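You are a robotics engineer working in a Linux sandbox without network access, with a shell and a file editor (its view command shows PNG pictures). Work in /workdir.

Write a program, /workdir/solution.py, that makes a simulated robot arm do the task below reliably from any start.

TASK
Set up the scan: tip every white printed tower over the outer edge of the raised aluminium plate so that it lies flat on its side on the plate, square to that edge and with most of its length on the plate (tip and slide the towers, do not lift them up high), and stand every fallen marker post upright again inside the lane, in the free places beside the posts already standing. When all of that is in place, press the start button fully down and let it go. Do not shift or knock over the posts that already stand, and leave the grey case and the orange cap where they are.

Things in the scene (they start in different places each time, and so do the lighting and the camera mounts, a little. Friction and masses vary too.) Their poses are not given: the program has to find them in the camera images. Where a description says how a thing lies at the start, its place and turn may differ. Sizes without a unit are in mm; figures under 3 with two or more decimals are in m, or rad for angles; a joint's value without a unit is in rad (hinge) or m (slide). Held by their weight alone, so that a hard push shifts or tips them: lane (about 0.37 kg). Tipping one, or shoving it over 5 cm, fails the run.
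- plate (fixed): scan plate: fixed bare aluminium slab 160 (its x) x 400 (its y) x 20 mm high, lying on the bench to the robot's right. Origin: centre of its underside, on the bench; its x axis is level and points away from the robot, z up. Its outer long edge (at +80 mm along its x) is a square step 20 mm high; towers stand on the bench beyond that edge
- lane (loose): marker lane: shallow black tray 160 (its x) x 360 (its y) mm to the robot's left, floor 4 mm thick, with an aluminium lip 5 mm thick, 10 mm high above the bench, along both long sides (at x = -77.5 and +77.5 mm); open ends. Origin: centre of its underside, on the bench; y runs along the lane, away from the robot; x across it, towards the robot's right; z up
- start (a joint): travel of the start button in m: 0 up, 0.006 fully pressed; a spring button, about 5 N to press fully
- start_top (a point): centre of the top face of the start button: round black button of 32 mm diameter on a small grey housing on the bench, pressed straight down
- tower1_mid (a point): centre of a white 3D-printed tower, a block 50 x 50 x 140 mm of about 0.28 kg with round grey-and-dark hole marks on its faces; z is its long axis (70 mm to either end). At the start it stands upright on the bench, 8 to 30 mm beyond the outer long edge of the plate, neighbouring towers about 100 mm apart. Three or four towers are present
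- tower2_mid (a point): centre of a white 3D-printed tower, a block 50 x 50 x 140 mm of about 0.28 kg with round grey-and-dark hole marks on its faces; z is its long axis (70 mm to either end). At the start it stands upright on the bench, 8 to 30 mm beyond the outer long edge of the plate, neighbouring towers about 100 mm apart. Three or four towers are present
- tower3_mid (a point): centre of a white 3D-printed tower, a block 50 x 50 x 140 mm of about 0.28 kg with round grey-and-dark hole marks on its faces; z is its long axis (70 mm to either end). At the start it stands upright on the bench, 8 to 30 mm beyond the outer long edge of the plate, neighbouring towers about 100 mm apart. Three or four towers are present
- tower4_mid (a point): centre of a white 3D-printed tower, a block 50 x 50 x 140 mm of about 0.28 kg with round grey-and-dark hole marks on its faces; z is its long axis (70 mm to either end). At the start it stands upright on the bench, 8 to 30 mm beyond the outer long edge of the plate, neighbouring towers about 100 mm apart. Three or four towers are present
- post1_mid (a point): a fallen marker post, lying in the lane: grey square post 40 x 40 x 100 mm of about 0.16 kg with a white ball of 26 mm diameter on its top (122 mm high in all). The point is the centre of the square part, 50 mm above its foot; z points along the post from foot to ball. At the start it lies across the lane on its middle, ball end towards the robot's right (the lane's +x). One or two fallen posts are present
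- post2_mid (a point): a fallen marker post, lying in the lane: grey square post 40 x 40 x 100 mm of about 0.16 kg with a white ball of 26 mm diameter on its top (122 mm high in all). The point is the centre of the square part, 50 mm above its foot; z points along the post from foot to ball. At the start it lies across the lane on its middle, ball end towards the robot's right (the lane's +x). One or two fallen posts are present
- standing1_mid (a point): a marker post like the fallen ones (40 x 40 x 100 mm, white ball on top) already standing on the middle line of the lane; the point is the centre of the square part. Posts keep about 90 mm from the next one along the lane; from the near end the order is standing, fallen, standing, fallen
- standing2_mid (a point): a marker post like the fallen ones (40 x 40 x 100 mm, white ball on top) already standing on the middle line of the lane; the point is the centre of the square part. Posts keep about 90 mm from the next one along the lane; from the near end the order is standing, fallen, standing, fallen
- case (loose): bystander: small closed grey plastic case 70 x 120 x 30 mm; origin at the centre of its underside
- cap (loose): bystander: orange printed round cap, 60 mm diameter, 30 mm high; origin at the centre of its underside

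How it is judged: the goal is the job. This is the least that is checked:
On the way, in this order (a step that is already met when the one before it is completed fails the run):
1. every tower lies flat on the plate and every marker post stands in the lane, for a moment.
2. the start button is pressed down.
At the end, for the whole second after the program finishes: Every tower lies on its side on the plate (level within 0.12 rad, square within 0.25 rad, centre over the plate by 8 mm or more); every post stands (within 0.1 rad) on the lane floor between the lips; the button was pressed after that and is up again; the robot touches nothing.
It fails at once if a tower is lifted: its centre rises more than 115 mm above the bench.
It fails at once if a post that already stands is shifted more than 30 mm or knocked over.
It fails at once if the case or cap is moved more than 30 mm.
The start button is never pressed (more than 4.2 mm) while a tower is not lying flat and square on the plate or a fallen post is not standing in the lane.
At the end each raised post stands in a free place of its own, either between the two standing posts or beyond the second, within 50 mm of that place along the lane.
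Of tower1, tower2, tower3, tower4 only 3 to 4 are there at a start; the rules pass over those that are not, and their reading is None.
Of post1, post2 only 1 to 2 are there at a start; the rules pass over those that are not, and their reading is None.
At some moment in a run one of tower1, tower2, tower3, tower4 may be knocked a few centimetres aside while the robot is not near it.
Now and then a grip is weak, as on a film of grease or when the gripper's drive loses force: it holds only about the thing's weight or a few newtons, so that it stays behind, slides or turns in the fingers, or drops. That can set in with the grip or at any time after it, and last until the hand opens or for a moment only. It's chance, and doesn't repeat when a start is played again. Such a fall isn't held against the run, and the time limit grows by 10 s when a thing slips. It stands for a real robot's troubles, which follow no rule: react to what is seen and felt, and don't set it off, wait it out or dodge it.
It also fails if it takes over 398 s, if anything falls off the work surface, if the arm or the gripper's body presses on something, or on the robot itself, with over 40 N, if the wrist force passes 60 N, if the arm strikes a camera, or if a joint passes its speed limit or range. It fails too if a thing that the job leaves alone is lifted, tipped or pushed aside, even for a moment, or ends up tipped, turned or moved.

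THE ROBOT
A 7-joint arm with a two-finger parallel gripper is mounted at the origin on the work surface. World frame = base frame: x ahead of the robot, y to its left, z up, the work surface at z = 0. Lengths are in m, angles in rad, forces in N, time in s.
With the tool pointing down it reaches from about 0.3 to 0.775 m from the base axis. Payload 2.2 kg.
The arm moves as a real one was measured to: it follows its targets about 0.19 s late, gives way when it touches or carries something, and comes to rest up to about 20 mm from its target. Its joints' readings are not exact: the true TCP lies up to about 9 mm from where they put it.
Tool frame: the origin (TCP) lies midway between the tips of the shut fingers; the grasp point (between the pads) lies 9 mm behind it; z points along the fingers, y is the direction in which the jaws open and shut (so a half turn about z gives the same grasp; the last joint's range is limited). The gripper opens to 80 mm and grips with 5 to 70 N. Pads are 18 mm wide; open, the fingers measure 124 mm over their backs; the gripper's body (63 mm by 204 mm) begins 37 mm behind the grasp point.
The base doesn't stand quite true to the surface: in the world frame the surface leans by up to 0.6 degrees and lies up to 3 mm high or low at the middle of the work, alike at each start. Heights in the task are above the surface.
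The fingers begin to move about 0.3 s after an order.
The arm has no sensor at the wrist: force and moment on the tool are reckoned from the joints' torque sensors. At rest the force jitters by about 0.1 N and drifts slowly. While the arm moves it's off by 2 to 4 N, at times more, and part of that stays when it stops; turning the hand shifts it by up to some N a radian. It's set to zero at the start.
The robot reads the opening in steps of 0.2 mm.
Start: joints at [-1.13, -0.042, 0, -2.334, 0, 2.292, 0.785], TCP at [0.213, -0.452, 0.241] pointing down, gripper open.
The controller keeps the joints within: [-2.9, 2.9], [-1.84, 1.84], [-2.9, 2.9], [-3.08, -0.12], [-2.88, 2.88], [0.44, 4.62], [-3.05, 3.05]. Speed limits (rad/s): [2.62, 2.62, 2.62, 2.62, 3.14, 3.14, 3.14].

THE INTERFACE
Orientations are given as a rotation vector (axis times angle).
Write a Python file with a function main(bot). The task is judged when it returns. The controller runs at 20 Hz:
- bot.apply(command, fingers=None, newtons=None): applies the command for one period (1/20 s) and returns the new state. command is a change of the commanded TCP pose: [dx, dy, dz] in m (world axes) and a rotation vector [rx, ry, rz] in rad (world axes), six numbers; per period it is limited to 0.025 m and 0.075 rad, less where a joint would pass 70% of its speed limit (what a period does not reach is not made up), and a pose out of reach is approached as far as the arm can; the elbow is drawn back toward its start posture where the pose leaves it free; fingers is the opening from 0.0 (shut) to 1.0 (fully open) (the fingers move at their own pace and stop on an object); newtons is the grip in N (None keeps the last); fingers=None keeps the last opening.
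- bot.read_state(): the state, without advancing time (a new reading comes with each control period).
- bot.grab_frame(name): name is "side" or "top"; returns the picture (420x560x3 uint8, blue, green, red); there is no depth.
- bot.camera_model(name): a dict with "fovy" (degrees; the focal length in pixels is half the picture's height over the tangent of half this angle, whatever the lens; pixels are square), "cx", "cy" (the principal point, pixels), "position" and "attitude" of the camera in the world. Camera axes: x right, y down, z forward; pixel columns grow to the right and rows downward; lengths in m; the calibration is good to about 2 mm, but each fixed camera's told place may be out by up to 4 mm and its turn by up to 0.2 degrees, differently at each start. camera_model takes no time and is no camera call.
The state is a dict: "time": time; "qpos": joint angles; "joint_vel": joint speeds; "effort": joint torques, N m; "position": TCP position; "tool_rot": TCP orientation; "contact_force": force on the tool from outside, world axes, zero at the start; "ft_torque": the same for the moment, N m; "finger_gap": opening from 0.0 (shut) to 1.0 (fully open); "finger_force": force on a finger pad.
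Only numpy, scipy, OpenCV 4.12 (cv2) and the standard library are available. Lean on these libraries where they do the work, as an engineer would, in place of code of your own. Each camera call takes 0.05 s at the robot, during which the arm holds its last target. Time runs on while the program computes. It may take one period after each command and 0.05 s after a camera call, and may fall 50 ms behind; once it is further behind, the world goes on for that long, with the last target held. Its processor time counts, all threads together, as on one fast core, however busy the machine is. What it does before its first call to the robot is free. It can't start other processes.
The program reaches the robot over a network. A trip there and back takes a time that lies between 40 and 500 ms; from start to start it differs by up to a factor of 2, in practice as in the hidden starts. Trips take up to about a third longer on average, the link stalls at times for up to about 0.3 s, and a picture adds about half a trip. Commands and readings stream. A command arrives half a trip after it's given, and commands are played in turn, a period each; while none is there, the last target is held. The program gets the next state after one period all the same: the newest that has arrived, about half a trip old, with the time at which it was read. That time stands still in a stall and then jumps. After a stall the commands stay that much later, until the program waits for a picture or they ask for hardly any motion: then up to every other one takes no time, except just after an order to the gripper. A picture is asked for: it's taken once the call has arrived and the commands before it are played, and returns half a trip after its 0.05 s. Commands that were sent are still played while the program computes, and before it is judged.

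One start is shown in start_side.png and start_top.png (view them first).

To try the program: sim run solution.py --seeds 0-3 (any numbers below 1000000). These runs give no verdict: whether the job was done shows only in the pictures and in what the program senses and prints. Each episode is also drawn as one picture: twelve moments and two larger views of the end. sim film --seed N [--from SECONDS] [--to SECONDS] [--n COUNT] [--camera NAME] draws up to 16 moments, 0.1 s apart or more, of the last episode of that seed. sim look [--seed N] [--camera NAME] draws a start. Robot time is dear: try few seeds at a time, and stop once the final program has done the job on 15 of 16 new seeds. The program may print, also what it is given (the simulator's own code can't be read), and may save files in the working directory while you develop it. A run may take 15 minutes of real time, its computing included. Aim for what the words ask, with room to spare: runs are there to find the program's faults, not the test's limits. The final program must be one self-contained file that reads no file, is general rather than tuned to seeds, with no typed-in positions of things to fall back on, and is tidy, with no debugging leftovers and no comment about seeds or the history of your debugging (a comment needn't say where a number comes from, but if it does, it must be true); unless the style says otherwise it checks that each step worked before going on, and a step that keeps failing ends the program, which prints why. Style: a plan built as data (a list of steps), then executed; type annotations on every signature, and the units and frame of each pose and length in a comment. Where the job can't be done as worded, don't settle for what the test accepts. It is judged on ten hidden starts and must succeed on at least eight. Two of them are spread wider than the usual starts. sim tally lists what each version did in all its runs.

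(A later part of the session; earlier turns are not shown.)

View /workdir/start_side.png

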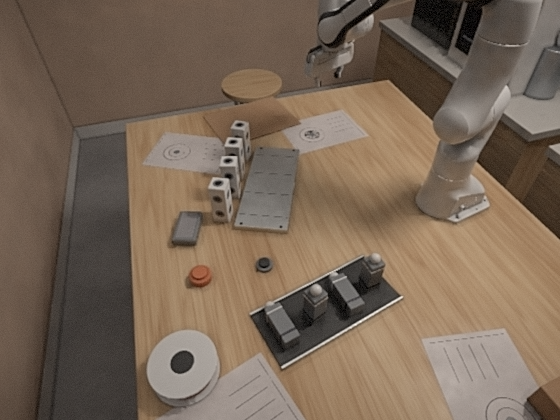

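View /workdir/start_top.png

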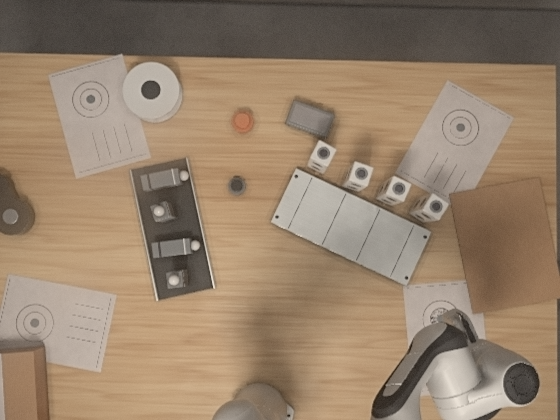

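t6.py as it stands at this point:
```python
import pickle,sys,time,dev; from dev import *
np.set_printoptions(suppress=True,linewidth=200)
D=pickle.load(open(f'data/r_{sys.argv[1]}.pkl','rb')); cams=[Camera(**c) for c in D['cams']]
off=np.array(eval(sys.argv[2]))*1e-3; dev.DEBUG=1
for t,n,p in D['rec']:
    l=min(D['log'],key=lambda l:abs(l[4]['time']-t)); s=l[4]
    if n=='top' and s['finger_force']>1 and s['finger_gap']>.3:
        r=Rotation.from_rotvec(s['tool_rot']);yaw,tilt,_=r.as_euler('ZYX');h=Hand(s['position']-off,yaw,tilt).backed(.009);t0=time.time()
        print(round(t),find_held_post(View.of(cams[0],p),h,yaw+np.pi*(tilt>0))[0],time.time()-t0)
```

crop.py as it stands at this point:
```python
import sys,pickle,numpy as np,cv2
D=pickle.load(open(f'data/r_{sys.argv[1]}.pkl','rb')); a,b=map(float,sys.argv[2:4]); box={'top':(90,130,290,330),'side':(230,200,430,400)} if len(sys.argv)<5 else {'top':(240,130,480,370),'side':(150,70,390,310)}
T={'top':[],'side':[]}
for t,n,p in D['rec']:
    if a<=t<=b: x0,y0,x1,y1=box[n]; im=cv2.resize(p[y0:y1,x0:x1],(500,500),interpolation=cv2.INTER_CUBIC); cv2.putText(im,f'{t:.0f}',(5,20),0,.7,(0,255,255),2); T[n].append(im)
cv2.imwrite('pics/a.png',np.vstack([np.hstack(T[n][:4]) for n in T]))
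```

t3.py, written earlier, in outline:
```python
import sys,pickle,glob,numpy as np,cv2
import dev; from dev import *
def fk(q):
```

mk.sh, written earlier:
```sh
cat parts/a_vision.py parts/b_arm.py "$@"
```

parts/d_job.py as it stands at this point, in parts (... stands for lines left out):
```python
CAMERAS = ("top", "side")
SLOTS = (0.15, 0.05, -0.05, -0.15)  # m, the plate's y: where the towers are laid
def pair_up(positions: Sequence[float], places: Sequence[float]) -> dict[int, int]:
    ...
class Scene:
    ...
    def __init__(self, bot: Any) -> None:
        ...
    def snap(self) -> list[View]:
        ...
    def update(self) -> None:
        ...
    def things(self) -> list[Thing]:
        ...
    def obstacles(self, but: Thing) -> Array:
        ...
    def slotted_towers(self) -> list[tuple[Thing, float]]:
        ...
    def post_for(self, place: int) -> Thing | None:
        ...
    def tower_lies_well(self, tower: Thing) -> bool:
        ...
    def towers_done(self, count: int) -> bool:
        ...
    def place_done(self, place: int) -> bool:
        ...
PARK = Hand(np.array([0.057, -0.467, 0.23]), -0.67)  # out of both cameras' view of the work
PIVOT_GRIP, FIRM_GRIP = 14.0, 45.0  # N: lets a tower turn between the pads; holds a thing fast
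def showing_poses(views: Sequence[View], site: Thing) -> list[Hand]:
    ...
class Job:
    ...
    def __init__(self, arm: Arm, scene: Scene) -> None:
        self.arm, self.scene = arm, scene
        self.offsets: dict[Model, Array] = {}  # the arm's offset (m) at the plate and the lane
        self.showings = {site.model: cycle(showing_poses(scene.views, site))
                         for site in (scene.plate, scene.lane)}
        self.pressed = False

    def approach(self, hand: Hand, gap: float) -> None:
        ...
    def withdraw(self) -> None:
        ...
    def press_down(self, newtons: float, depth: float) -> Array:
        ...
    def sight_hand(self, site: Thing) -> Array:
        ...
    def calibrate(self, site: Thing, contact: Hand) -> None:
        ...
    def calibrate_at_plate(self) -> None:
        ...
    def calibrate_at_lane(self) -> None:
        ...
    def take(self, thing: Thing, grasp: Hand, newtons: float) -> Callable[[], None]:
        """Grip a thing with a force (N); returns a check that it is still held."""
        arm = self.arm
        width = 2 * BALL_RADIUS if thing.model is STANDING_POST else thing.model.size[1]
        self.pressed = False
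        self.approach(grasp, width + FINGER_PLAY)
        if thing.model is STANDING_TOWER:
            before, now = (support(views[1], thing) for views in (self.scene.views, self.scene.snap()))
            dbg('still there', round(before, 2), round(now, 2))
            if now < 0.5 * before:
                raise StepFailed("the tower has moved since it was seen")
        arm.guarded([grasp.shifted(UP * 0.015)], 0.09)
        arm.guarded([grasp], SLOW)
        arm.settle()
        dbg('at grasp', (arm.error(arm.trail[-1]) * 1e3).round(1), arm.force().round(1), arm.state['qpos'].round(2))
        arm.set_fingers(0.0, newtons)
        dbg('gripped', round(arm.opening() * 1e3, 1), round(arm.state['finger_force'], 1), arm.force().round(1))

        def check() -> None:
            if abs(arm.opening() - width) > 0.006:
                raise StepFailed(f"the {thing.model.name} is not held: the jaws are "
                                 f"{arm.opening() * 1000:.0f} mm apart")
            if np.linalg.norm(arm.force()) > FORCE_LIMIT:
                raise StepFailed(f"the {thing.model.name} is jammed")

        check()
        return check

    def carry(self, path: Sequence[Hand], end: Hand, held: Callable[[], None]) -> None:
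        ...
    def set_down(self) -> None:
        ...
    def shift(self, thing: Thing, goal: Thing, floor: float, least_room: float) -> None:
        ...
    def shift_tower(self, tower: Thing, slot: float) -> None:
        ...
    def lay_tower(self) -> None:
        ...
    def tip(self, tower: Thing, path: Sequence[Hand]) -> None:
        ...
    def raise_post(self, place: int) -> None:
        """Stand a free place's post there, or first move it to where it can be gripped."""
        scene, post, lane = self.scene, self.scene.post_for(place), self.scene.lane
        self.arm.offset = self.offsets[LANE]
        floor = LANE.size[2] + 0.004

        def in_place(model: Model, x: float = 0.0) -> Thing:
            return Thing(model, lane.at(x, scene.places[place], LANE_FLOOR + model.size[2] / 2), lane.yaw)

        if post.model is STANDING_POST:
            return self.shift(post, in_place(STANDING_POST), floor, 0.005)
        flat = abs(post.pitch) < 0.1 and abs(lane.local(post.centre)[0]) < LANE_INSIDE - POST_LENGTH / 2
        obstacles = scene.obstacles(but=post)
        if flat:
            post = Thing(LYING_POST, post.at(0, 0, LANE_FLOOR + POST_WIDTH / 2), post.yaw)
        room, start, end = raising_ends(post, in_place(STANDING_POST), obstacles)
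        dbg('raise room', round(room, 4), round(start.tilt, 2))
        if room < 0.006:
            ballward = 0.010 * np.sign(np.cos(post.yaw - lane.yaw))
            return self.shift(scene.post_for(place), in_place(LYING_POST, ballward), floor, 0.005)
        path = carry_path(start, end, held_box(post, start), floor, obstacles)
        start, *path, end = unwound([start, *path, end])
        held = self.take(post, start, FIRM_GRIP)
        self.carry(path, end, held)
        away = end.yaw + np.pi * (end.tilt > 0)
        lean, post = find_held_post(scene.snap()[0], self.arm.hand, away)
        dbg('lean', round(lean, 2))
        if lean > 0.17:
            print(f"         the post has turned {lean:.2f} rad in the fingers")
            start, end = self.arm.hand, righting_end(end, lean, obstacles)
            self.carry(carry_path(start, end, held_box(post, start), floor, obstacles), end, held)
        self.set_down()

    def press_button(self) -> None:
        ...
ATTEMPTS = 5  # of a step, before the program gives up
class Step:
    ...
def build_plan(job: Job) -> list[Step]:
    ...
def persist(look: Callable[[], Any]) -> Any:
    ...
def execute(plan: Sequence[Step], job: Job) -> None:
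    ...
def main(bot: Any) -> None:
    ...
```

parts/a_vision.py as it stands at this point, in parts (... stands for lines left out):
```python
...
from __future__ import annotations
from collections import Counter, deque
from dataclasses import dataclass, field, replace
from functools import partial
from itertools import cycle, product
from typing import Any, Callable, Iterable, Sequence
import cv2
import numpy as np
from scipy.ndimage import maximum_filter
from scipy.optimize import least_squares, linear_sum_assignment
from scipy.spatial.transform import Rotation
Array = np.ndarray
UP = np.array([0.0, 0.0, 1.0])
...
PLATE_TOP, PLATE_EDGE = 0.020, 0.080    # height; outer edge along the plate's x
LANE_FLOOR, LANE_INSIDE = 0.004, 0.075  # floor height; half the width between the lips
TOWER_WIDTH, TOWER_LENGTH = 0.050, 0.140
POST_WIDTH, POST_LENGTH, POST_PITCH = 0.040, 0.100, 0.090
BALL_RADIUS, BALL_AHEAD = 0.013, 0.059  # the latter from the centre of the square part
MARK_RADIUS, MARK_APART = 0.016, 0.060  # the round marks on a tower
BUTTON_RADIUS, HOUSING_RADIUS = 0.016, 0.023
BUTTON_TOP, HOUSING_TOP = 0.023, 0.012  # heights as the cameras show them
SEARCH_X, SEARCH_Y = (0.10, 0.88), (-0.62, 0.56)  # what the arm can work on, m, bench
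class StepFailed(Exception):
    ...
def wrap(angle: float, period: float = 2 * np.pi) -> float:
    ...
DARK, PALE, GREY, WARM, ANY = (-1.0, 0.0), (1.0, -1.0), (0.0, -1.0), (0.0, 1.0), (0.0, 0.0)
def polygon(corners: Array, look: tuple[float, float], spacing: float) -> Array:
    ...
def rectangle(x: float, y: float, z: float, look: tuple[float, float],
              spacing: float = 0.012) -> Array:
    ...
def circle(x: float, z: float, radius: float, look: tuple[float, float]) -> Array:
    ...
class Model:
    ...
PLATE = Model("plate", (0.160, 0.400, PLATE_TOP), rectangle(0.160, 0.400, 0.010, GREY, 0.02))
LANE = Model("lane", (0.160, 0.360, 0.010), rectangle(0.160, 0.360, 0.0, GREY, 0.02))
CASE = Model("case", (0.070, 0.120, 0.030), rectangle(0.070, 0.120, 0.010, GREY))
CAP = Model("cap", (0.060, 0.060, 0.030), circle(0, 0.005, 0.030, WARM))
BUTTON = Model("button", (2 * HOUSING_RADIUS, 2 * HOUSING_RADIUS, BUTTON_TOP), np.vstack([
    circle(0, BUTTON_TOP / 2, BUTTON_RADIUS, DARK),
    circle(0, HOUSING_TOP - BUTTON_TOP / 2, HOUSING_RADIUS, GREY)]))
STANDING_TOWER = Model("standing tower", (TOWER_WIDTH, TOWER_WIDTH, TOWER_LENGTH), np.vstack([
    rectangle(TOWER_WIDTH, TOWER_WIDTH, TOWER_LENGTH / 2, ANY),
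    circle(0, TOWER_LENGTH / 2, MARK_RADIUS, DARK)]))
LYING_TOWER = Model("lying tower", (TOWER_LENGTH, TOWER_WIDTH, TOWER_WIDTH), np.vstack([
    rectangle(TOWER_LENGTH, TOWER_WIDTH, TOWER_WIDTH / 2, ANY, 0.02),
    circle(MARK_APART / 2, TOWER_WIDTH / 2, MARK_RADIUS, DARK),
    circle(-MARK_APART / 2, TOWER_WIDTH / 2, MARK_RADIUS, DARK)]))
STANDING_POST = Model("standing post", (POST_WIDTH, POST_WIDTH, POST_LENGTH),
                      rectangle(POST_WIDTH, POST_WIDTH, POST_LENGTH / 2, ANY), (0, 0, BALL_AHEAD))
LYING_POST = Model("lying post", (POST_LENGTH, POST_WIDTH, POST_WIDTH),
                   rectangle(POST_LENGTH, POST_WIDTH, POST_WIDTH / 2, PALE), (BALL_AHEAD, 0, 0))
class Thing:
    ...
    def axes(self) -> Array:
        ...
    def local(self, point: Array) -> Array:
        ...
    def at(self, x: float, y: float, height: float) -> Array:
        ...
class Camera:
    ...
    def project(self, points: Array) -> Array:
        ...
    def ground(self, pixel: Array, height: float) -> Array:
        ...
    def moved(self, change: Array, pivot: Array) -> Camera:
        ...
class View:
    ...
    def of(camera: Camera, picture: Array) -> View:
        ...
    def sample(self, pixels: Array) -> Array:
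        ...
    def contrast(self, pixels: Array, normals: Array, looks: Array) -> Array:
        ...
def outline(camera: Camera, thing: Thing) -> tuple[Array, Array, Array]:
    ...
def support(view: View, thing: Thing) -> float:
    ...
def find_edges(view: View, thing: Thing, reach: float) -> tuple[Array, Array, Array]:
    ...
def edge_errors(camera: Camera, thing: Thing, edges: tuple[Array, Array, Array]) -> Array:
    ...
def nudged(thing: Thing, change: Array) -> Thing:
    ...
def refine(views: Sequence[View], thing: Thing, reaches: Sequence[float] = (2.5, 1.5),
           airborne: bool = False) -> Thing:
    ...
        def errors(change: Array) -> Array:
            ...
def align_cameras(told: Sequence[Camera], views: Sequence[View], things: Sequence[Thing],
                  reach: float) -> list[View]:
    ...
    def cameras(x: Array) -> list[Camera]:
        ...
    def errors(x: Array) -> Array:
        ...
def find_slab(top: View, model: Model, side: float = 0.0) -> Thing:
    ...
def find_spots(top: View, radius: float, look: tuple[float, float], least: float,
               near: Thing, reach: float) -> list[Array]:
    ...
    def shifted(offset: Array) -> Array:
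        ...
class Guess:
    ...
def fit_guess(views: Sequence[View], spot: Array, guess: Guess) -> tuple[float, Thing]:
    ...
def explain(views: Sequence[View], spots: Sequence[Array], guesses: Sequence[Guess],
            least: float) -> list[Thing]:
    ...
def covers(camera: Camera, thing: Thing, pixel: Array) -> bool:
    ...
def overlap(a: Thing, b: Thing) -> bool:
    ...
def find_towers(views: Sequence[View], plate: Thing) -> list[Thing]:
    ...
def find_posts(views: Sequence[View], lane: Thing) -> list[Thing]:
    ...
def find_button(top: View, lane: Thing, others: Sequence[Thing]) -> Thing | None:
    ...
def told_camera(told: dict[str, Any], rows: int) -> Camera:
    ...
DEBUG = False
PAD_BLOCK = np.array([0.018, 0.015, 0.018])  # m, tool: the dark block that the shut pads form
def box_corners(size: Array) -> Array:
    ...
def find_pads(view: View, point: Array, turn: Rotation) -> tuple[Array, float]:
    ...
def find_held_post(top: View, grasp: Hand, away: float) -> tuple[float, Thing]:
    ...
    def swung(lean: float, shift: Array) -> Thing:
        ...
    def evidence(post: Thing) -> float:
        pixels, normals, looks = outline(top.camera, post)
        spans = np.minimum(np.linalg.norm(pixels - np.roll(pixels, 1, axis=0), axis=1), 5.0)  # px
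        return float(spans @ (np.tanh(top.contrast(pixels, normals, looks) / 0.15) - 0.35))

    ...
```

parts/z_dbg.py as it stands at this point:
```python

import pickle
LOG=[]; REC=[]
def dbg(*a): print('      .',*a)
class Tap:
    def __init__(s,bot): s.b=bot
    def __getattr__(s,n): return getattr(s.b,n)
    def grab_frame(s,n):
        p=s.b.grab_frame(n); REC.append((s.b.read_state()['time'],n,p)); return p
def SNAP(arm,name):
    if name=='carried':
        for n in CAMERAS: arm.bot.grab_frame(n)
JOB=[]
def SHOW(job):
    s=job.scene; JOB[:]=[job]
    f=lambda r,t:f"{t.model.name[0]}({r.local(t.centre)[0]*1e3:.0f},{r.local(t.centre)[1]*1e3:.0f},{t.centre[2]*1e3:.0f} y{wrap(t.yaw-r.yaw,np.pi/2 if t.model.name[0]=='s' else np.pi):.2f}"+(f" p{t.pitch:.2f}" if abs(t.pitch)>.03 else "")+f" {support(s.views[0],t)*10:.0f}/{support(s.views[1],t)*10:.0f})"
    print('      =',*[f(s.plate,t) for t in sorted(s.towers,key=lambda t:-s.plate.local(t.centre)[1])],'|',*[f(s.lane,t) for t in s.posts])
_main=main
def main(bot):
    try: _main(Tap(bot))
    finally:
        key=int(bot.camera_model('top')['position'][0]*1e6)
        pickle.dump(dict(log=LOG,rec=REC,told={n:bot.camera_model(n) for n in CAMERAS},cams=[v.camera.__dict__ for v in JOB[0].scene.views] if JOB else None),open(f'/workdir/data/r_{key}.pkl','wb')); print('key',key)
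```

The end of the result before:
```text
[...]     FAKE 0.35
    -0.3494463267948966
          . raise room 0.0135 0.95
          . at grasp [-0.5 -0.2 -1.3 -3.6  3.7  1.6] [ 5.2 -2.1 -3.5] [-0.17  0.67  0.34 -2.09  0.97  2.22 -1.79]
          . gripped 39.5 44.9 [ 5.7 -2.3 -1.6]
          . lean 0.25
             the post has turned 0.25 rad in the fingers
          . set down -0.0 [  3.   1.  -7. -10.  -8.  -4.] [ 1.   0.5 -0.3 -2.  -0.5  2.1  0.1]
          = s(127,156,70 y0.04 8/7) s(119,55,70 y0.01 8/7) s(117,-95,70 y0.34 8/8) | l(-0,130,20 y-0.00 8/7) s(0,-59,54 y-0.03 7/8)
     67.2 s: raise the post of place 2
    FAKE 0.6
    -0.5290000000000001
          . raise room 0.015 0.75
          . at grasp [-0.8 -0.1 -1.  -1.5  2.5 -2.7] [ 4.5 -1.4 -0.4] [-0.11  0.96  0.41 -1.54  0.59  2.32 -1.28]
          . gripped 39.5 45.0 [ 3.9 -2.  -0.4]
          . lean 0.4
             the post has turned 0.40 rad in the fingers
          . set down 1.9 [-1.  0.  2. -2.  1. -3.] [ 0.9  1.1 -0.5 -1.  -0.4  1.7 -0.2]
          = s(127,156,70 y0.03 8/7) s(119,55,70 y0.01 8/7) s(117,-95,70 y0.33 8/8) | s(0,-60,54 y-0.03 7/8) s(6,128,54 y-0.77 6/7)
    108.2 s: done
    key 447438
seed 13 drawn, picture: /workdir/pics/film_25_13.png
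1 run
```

```bash
cd /workdir; python3 t6.py 447438 -2.2,-.7,8.9; python3 crop.py 447438 45 110
```

View /workdir/pics/a.png

```text
[30, 32, 33, 35, 35, 36, 27, 25, 34, 31, 11, 12, 10, 8, 12, 7, 4, 5, 0, -12, -22, -31, -37, -35, -35, -32, -32, -29, -26, -21, -22]
53 0.25 0.32421231269836426
[5, 8, 8, 10, 18, 27, 30, 39, 46, 43, 30, 39, 45, 47, 43, 29, 27, 38, 37, 27, 18, 15, 10, 5, 7, 7, 1, 5, 3, 2, -5]
94 0.65 0.31701159477233887
```

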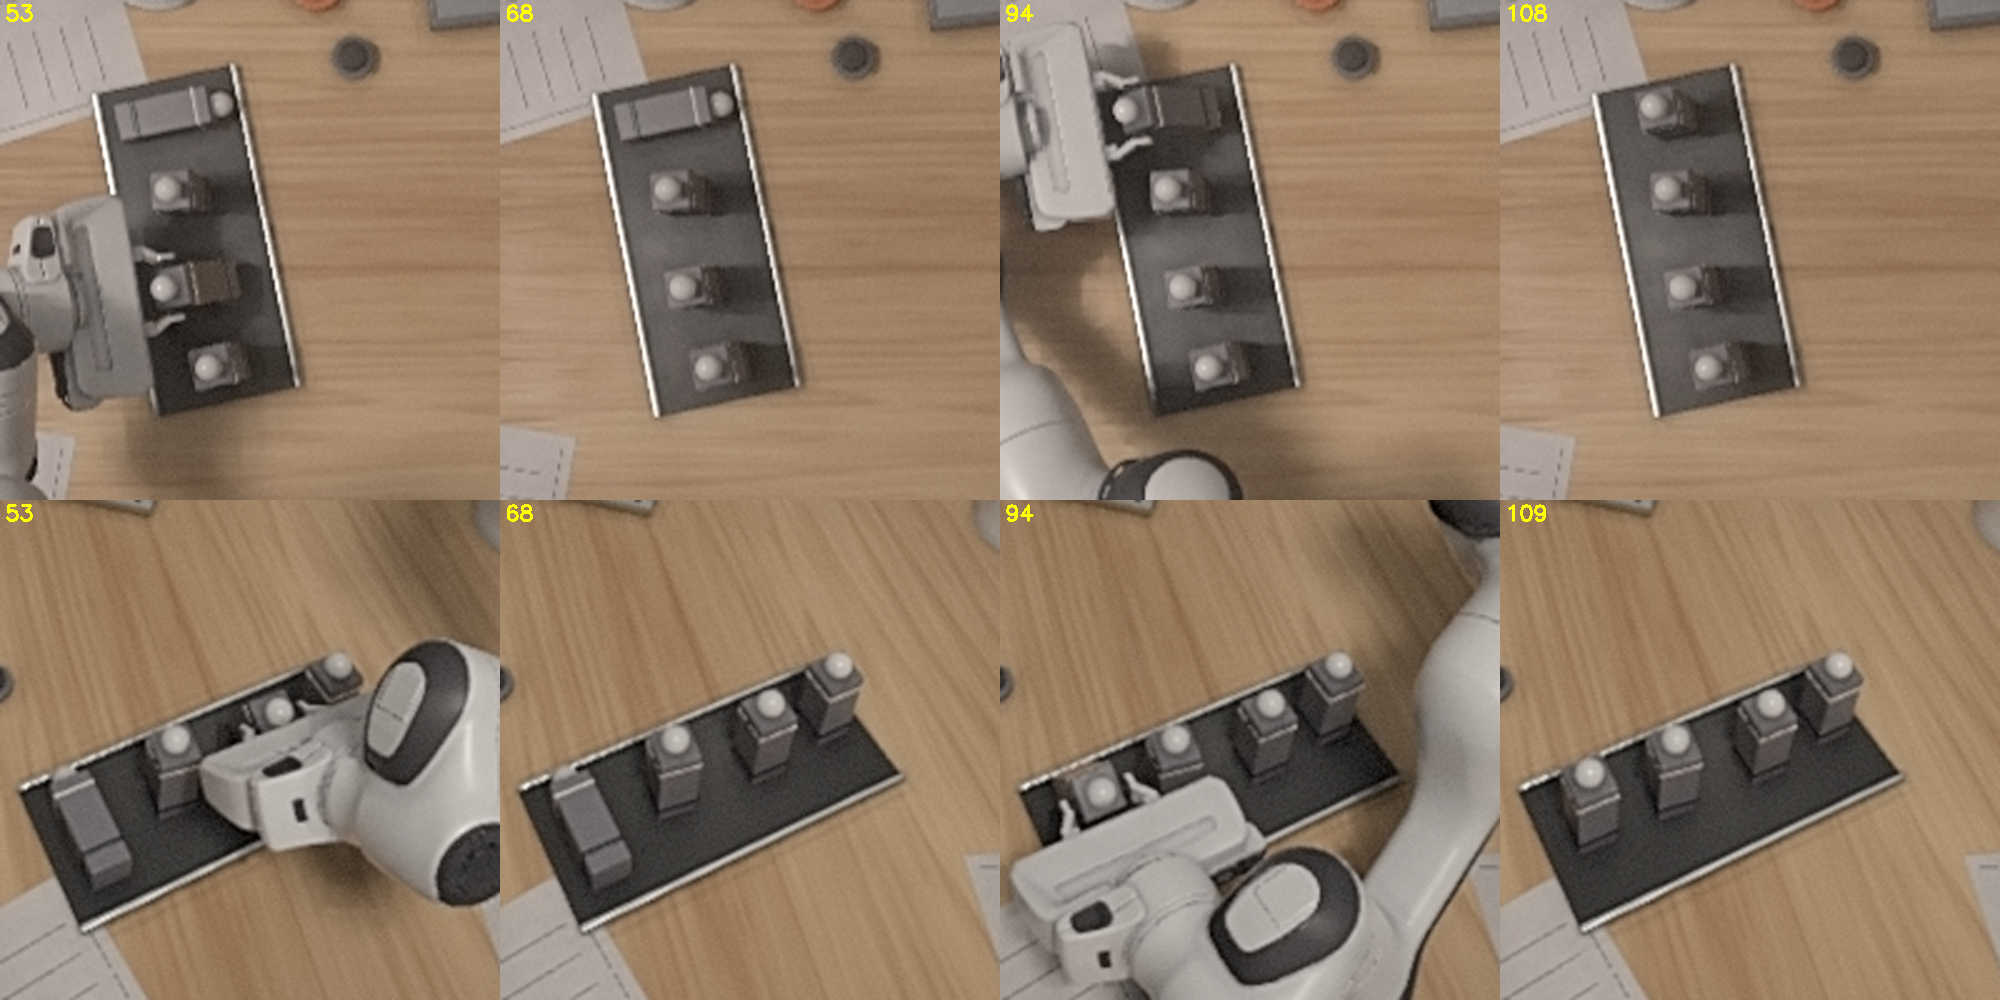

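```bash
cd /workdir; python3 - <<'E'
s=open('parts/d_job.py').read()
s=s.replace('''        if lean > 0.17:
''','''        if lean > 0.17 and place not in self.righted:
            self.righted.add(place)
''')
s=s.replace('''        self.pressed = False

    def approach''','''        self.righted: set[int] = set()  # a misread lean must not topple the same post twice
        self.pressed = False

    def approach''')
open('parts/d_job.py','w').write(s)
s=open('parts/a_vision.py').read()
s=s.replace('''        return float(spans @''','''        spans[len(LYING_POST.probes):] = 4.0  # the ball, which is clearest, counts extra
        return float(spans @''')
open('parts/a_vision.py','w').write(s)
s=open('parts/z_dbg.py').read()
s=s.replace("cams=[v","offs={k.name:v for k,v in JOB[0].offsets.items()} if JOB else None,cams=[v")
s=s.replace("    print('      =',*[f(s.plate,t) for t in sorted(s.towers,key=lambda t:-s.plate.local(t.centre)[1])],'|',*[f(s.lane,t) for t in s.posts])","""    out=[]
    for r,ts in ((s.plate,s.towers),(s.lane,s.posts)):
        for t in ts:
            if not any(o.model is t.model and np.linalg.norm(o.centre-t.centre)<.005 for o in OLD): out.append(t.model.name.split()[1][0].upper()+f(r,t))
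    if not OLD: out.append(str(np.round(s.places,3)))
    OLD[:]=s.towers+s.posts
    if out: print('      =',*out)""").replace("JOB=[]","JOB=[];OLD=[]").replace("def dbg(*a): print('      .',*a)","def dbg(*a):\n    if a[0] not in ('at grasp','gripped','still there','tip room') or (a[0]=='tip room' and a[2]<.005) or (a[0]=='still there' and a[2]<.8*a[1]): print('      .',*a)")
open('parts/z_dbg.py','w').write(s)
E
sh mk.sh parts/c_paths.py parts/d_job.py parts/z_dbg.py > dev.py; time sim run dev.py --seeds 100-103
```

```text
seed 100: ran (227.58 s, 11.34 s of it while the program computed)
  peaks (forces smoothed over 0.04 s; joint_speed as a share of its limit): {'wrist_N': 17.83, 'joint_speed': 0.44}
  printed:
      1.6 s: calibrate at the lane
          . offset [ 0.54 -0.01  0.23] [-0.6  3.2  4.1] [0.53 0.61] 0.09 [-0.7  0.3  0.4 -2.2  1.2  1.9  1.5]
          . touch 3.3
          = Ts(133,56,70 y-0.08 8/9) Ts(133,-48,70 y-0.03 8/8) Ts(153,183,70 y0.12 8/8) Ts(126,-147,70 y0.01 8/8) Pl(-8,-41,23 y-0.06 p-0.04 8/7) Pl(3,145,22 y0.10 7/7) [-0.039  0.143]
     25.2 s: raise the post of place 1
          . raise room 0.0143 0.85
          . lean 0.0
          . set down -0.4 [ 2.  2. -4. 25.  7.  5.] [ 0.7  0.3 -0.2 -2.3 -1.   2.3  0.1]
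          = Ps(-7,-50,54 y-0.07 7/8)
     59.5 s: raise the post of place 2
          . raise room 0.0176 0.75
          . lean 0.0
          . set down -2.2 [ 2.  2. -5. 17.  2.  8.] [ 0.9  0.8 -0.4 -1.7 -0.7  2.2 -0.2]
          = Ps(-8,133,54 y-0.01 7/8)
     93.7 s: calibrate at the plate
          . offset [ 0.64 -0.17  0.23] [-1.6  1.6  6. ] [0.53 0.61] 0.01 [-0.8  0.8  0.4 -1.4  0.8  1.6  1.7]
          . touch 1.7
    113.9 s: lay tower 1
          = Tl(8,147,45 y-0.02 7/8)
    138.2 s: lay tower 2
          = Tl(7,48,46 y-0.02 7/9)
    160.1 s: lay tower 3
          = Tl(9,-52,47 y-0.02 7/9)
    181.3 s: lay tower 4
          = Tl(8,-152,46 y-0.02 p0.04 7/7)
    202.8 s: press the start button
          . button 16.7 4.4 0.2
    224.6 s: done
    key 439340
seed 101: ran (173.0 s, 10.47 s of it while the program computed)
  peaks (forces smoothed over 0.04 s; joint_speed as a share of its limit): {'wrist_N': 16.33, 'joint_speed': 0.44}
  printed:
      1.6 s: calibrate at the lane
          . offset [0.53 0.07 0.23] [0.2 0.7 7.3] [0.64 0.53] 0.17 [-0.5  0.2  0.4 -2.3  1.4  2.   1.5]
          . touch 0.3
          = Ts(121,-51,70 y-0.06 9/9) Ts(123,48,70 y-0.10 9/9) Ts(122,-154,70 y0.03 8/9) Pl(-0,-47,21 y-0.03 9/6) [-0.049  0.131]
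     27.0 s: raise the post of place 1
          . raise room 0.0172 0.9
          . lean 0.0
          . set down 2.0 [-0.  3. -8. 33.  8. -1.] [ 0.9  0.4 -0.3 -2.1 -0.7  2.2  0.1]
          = Ts(109,-184,70 y-0.12 9/9) Ps(-3,-53,54 y-0.07 8/4)
     62.0 s: calibrate at the plate
          . offset [ 0.46 -0.25  0.23] [-2.2 -2.   5.4] [0.62 0.62] 0.1 [-1.   0.4  0.2 -2.   0.9  1.6  1.5]
          . touch 2.4
     82.4 s: lay tower 1
          = Tl(10,47,44 y-0.01 7/8)
    105.5 s: lay tower 2
          = Tl(10,-52,45 y-0.02 7/8)
    126.6 s: lay tower 3
          = Tl(10,-151,44 y-0.03 7/7)
    147.7 s: press the start button
          . button 16.6 5.3 0.7
    169.8 s: done
    key 428253
seed 102: ran (267.94 s, 16.35 s of it while the program computed)
  peaks (forces smoothed over 0.04 s; joint_speed as a share of its limit): {'wrist_N': 23.5, 'joint_speed': 0.44}
  printed:
      1.6 s: calibrate at the lane
          . offset [0.52 0.01 0.23] [-4.8  0.2  5.5] [0.55 0.52] 0.09 [-0.6  0.2  0.3 -2.3  1.3  1.9  1.5]
          . touch 2.9
          = Ts(129,151,70 y-0.12 9/9) Ts(148,90,70 y0.02 8/9) Ts(130,-148,70 y0.16 8/9) Ts(132,-52,70 y0.07 8/9) Pl(1,122,22 y-0.08 8/7) Pl(4,-53,24 y0.03 8/7) [-0.052  0.127]
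     27.4 s: raise the post of place 1
          . raise room 0.017 0.85
          . lean 0.05
          . set down -0.9 [  6.   1. -11.  -7.  -5.   1.] [ 0.7  0.3 -0.2 -2.4 -0.9  2.3  0.2]
          = Ps(-5,-64,54 y-0.02 8/7)
     64.0 s: raise the post of place 2
          . raise room 0.0132 1.0
          . lean 0.0
          . set down -0.3 [ 2.  1. -1. 20. -1.  4.] [ 0.7  0.6 -0.3 -1.8 -0.5  2.3 -0.3]
          = Ps(-7,120,54 y0.03 8/7)
     96.9 s: calibrate at the plate
          . offset [ 0.41 -0.32  0.23] [-7.6 -3.7  2.8] [0.57 0.49] 0.08 [-1.2  0.5  0.2 -1.9  0.8  1.5  1.5]
          . touch 5.3
    120.3 s: lay tower 1
          . tip room 0.15 -0.005
          . tip room 0.05 -0.007
          = Tl(6,-55,47 y-0.03 7/9)
    144.0 s: lay tower 2
          . tip room 0.15 -0.005
          . tip room 0.05 -0.007
          = Tl(4,-152,48 y-0.04 7/7)
    167.8 s: lay tower 3
          . tip room 0.15 -0.005
          . tip room 0.05 -0.007
          . shift standing tower 0.019
          . set down 1.2 [ 3. -0. -0. -1. -1.  1.] [-0.5  0.4  0.  -2.   0.   2.5 -0.8]
          = Ts(121,49,70 y-0.01 8/9)
    193.1 s: lay tower 3
          = Tl(3,145,45 y-0.03 7/9)
    218.4 s: lay tower 4
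          = Tl(6,45,46 y-0.03 7/9)
    242.4 s: press the start button
          . button 16.1 5.6 1.4
    264.3 s: done
    key 421554
seed 103: ran (235.97 s, 16.09 s of it while the program computed)
  peaks (forces smoothed over 0.04 s; joint_speed as a share of its limit): {'wrist_N': 17.82, 'joint_speed': 0.44}
  printed:
      1.6 s: calibrate at the lane
          . offset [0.55 0.12 0.23] [ 1.  -7.1  4.9] [0.63 0.63] 0.19 [-0.4  0.2  0.4 -2.3  1.5  2.1  1.5]
          . touch 3.4
          = Ts(117,46,70 y-0.05 8/9) Ts(146,-85,70 y-0.07 8/7) Ts(122,-144,70 y-0.15 8/8) Pl(-2,141,23 y-0.07 9/6) Pl(-6,-33,26 y0.09 p-0.04 9/5) [-0.041  0.14 ]
     29.5 s: raise the post of place 1
          . raise room 0.0125 0.8
          . lean 0.0
          . set down 1.5 [-2.  2. -5. 27. 12. -4.] [ 0.9  0.3 -0.2 -2.4 -0.8  2.1  0.3]
          = Ps(-2,-46,54 y-0.01 8/7)
     62.6 s: raise the post of place 2
          . raise room 0.0146 0.75
          . lean 0.0
          . set down 1.6 [ 0.  0. -4. 20.  7. -2.] [ 1.   0.7 -0.4 -1.7 -0.6  2.  -0.1]
          = Ps(-8,137,54 y0.11 8/8)
     96.7 s: calibrate at the plate
          . offset [ 0.52 -0.14  0.23] [ -1.1 -10.1   1.1] [0.65 0.63] 0.15 [-0.8  0.4  0.3 -2.   1.   1.7  1.5]
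          . touch 6.8
    116.5 s: lay tower 1
          = Tl(7,46,46 y-0.03 7/9)
    140.3 s: lay tower 2
          . tip room -0.05 -0.007
          . tip room -0.15 -0.005
          . shift standing tower 0.019
          . set down -0.4 [ 3. -1. -9. -0. -0.  2.] [-0.4  0.6  0.  -1.8 -0.   2.4 -0.8]
          = Ts(119,-50,70 y0.01 8/8)
    164.7 s: lay tower 2
          = Tl(7,-53,47 y-0.03 p-0.03 7/8)
    187.4 s: lay tower 3
          = Tl(7,-152,47 y-0.02 7/8)
    210.4 s: press the start button
          . button 16.5 3.9 0.0
    232.8 s: done
    key 433497
seed 100 drawn, picture: /workdir/pics/film_29_100.png
seed 101 drawn, picture: /workdir/pics/film_29_101.png
seed 102 drawn, picture: /workdir/pics/film_29_102.png
seed 103 drawn, picture: /workdir/pics/film_29_103.png
4 run

real	2m45.515s
user	0m0.029s
sys	0m0.004s
```

```bash
cd /workdir; cat > parts/x_exp3.py <<'E'
import pickle,glob
def dbg(*a): pass
def main(bot):
    arm=Arm(bot); arm.gap=0; arm.travel(PARK); arm.wait(.3); S=Scene(bot); shots=[]
    P=[(.5,-.3,-1.85,1.2,0),(.62,-.1,-1.7,1.2,0),(.62,-.1,-1.7,.7,0),(.42,-.05,-1.8,.8,0),(.56,.1,-1.7,1.2,0),(.68,.2,-1.6,.8,0),
       (.68,.2,-1.6,.8,1),(.5,.12,-1.7,.8,1),(.45,.1,-1.4,-.9,1),(.45,.38,-1.1,-.9,1),(.64,.36,-1.2,-.9,1),(.66,.08,-1.4,-.9,1),(.45,-.1,-1.7,-1.1,1),(.5,-.25,-1.8,1.0,1)]
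    for x,y,yaw,tilt,flip in P:
        h=Hand(np.array([x,y,.23]),yaw+np.pi*flip,tilt*(-1)**flip); arm.travel(h); arm.wait(.9)
        pics=[bot.grab_frame(n) for n in CAMERAS]; arm.wait(.1); shots.append((tilt,arm.state,pics))
    pickle.dump(dict(shots=shots,cams=[v.camera.__dict__ for v in S.views]),open(f'data/e3_{int(bot.camera_model("top")["position"][0]*1e6)}.pkl','wb'))
E
sh mk.sh parts/c_paths.py parts/d_job.py parts/x_exp3.py > exp3.py; sim run exp3.py --seeds 2-3 | grep -v drawn
cat > t9.py <<'E'
from t3 import *
obs=[];T=[]
for k,f in enumerate(sorted(glob.glob('data/e3_*'))):
    D=pickle.load(open(f,'rb')); cams=[Camera(**c) for c in D['cams']]
    for i,(tilt,s,pics) in enumerate(D['shots']):
        r=Rotation.from_rotvec(s['tool_rot']);pt=s['position']+r.apply([0,0,-.009])-[0,0,.006]
        for c,p,n in zip(cams,pics,'ts'):
            if (n=='s' and tilt<0) or (n=='t' and 0<tilt<1): continue
            u,sc=find_pads(View.of(c,p),pt,r); obs.append((k,s['qpos'],c,u,f'{k}.{i}{n}',sc))
            v=u.astype(int); im=cv2.resize(p[v[1]-15:v[1]+15,v[0]-15:v[0]+15],None,fx=5,fy=5,interpolation=cv2.INTER_CUBIC)
            for q in c.project(pt+r.apply(box_corners(PAD_BLOCK)))+u-c.project(pt): cv2.circle(im,tuple(np.round((q-v+15.5)*5-.5).astype(int)),1,(0,0,255),-1)
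            cv2.putText(im,obs[-1][4],(2,12),0,.45,(0,255,255)); T.append(im)
pickle.dump(obs,open('data/obs.pk','wb'))
cv2.imwrite('pics/a.png',np.vstack([np.hstack(T[i:i+9]) for i in range(0,36,9)]))
for ks in ([0],[1],[0,1]):
    O=[o for o in obs if o[0] in ks]
    def res(x): return np.concatenate([c.moved(x[7+6*k:13+6*k]*.004,np.array([.5,0,0])).project(fk(q+x[:7]*.006)[0])-u for k,q,c,u,*_ in O]+[x*.3])
    F=least_squares(res,np.zeros(19),loss='soft_l1',f_scale=.4); print((F.x[:7]*6).round(1),(F.x[7:]*4).round(1),np.median(abs(F.fun[:2*len(O)])))
print([(o[4],*r.round(1).tolist()) for o,r in zip(O,F.fun[:2*len(O)].reshape(-1,2))])
E
python3 t9.py
```

View /workdir/pics/a.png

```text
seed 2: ran (58.49 s, 3.43 s of it while the program computed)
  peaks (forces smoothed over 0.04 s; joint_speed as a share of its limit): {'wrist_N': 1.94, 'joint_speed': 0.46}
seed 3: ran (56.44 s, 3.93 s of it while the program computed)
  peaks (forces smoothed over 0.04 s; joint_speed as a share of its limit): {'wrist_N': 1.95, 'joint_speed': 0.46}
2 run
[-1.5  1.9  1.1 -6.3 14.   4.5  0. ] [-2.8  0.6  0.8 11.1 -1.4  0.4  0.   0.   0.   0.   0.   0. ] 0.13516823131564593
[-1.4  2.5  1.2 -7.2 12.8  2.5  0. ] [-0.  -0.  -0.   0.   0.   0.  -1.   2.9 -1.3 11.1 -1.4 -0.7] 0.19414523920562488
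[-1.8  2.4  1.1 -7.2 13.7  4.5  0. ] [-3.2  0.4  0.  11.1 -1.3  0.  -0.8  2.9 -0.9 11.6 -1.1 -0.7] 0.17562895603266782
[('0.0t', -0.1, 0.1), ('0.0s', -0.1, 0.2), ('0.1t', -0.5, 0.1), ('0.1s', -0.1, -0.2), ('0.2s', -0.1, 0.2), ('0.3s', -0.4, -0.0), ('0.4t', -0.5, 0.2), ('0.4s', 0.2, 0.5), ('0.5s', -0.1, -0.2), ('0.6s', 0.2, -0.1), ('0.7s', -0.2, -0.2), ('0.8t', 0.0, -0.2), ('0.9t', -0.1, -0.0), ('0.10t', -0.0, -0.1), ('0.11t', 0.2, 0.1), ('0.12t', 0.5, 0.1), ('0.13t', 0.0, 0.3), ('0.13s', -0.2, -0.2), ('1.0t', 0.2, 0.3), ('1.0s', -0.4, 0.4), ('1.1t', -0.5, 0.3), ('1.1s', -0.2, -0.2), ('1.2s', -0.2, 0.9), ('1.3s', -0.3, 0.2), ('1.4t', -0.8, 0.3), ('1.4s', -0.1, 0.4), ('1.5s', -0.1, -0.2), ('1.6s', -0.1, -0.1), ('1.7s', -0.5, -0.1), ('1.8t', -0.2, -0.0), ('1.9t', -0.2, 0.2), ('1.10t', -0.1, 0.1), ('1.11t', 0.2, 0.1), ('1.12t', 0.3, 0.2), ('1.13t', 0.3, 0.8), ('1.13s', -0.5, -1.6)]
```

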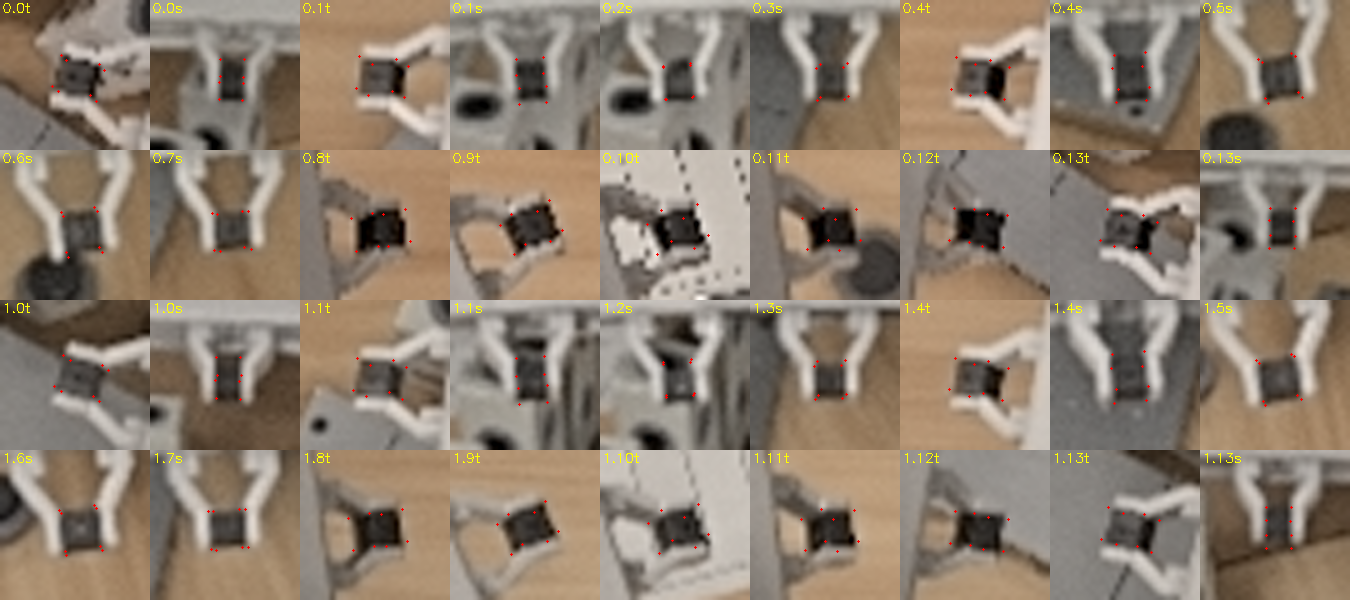

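```bash
cd /workdir; cat > t10.py <<'E'
from t3 import *
dq=np.array([-1.8,2.4,1.1,-7.2,13.7,4.5,0])*1e-3
for key in (439340,428253,421554,433497):
    D=pickle.load(open(f'data/r_{key}.pkl','rb')); cams=[Camera(**c) for c in D['cams']]; told=[told_camera(D['told'][n],420) for n in CAMERAS]
    Rb=Rotation.from_matrix([t.axes@c.axes.T for t,c in zip(told,cams)]).mean(); print(key,'rot',(Rb.as_rotvec()*1e3).round(1))
    piv=np.array([.5,0,0]); out=[]
    for i,(t,n,p) in enumerate(D['rec']):
        s=min(D['log'],key=lambda l:abs(l[4]['time']-t))[4]; r=Rotation.from_rotvec(s['tool_rot'])
        pt=Rb.inv().apply(fk(s['qpos']+dq)[0]-piv)+piv
        if n=='top' and s['finger_gap']<.05 and abs(r.as_euler('ZYX')[1])>1:
            px=[find_pads(View.of(c,D['rec'][i+k][2]),pt,r)[0] for k,c in enumerate(cams)]
            f=least_squares(lambda o:np.concatenate([c.project(pt-o)-u for c,u in zip(cams,px)]),np.zeros(3)); print('  sight',(f.x*1e3).round(1)); 
            if not out: off=f.x; out=[1]
        if n=='top' and s['finger_force']>1 and .3<s['finger_gap']<.55:
            v=View.of(cams[0],p); raw=s['position']-.009*r.apply(UP)-D['offs']['lane']
            b=refine([v],Thing(Model('b',(0,0,0),circle(0,0,.013,PALE)),raw+[0,0,.018]),(4,2,2)).centre
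            print('  ball err along jaws: old',round(r.inv().apply(b-raw)[1]*1e3,1),'new',round(r.inv().apply(b-pt+off)[1]*1e3,1))
    L=[l[4] for l in D['log']]
    for a,b in zip(L,L[1:]):
        if a['finger_gap']<.05 and a['contact_force'][2]<5<=b['contact_force'][2]: print('  touch tip z',round((Rb.inv().apply(fk(b['qpos']+dq)[0]-piv)[2]-.009)*1e3,1),end='')
    print()
E
python3 t10.py
```

```text
439340 rot [-2.3 -3.2  0. ]
  sight [-0.6  3.3  2.6]
  ball err along jaws: old -4.4 new 0.1
  ball err along jaws: old -3.7 new -0.1
  sight [-1.2  2.4  1.5]
  touch tip z 48.6  touch tip z 48.7  touch tip z 24.8  touch tip z 21.5
428253 rot [0.  4.8 0.1]
  sight [-1.9  0.4  4.9]
  ball err along jaws: old -3.0 new -0.3
  sight [-2.7 -0.7  2.6]
  touch tip z 48.2  touch tip z 24.5  touch tip z 24.5  touch tip z 23.4  touch tip z 22.1  touch tip z 21.6
421554 rot [ 0.2 -8.7  0.1]
  sight [-3.5  0.3  3.5]
  ball err along jaws: old -7.0 new -1.9
  ball err along jaws: old -4.6 new -0.7
  sight [-4.7 -2.4  1.4]
  touch tip z 47.5  touch tip z 26.3  touch tip z 26.4  touch tip z 21.3
433497 rot [ 8.6 -5.  -0.1]
  sight [ 0.8 -5.5  1.4]
  ball err along jaws: old -3.0 new 1.5
  ball err along jaws: old -5.0 new -1.5
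  sight [ 0.6 -6.8  0.4]
  touch tip z 45.8  touch tip z 45.8  touch tip z 25.8  touch tip z 25.8  touch tip z 20.0
```

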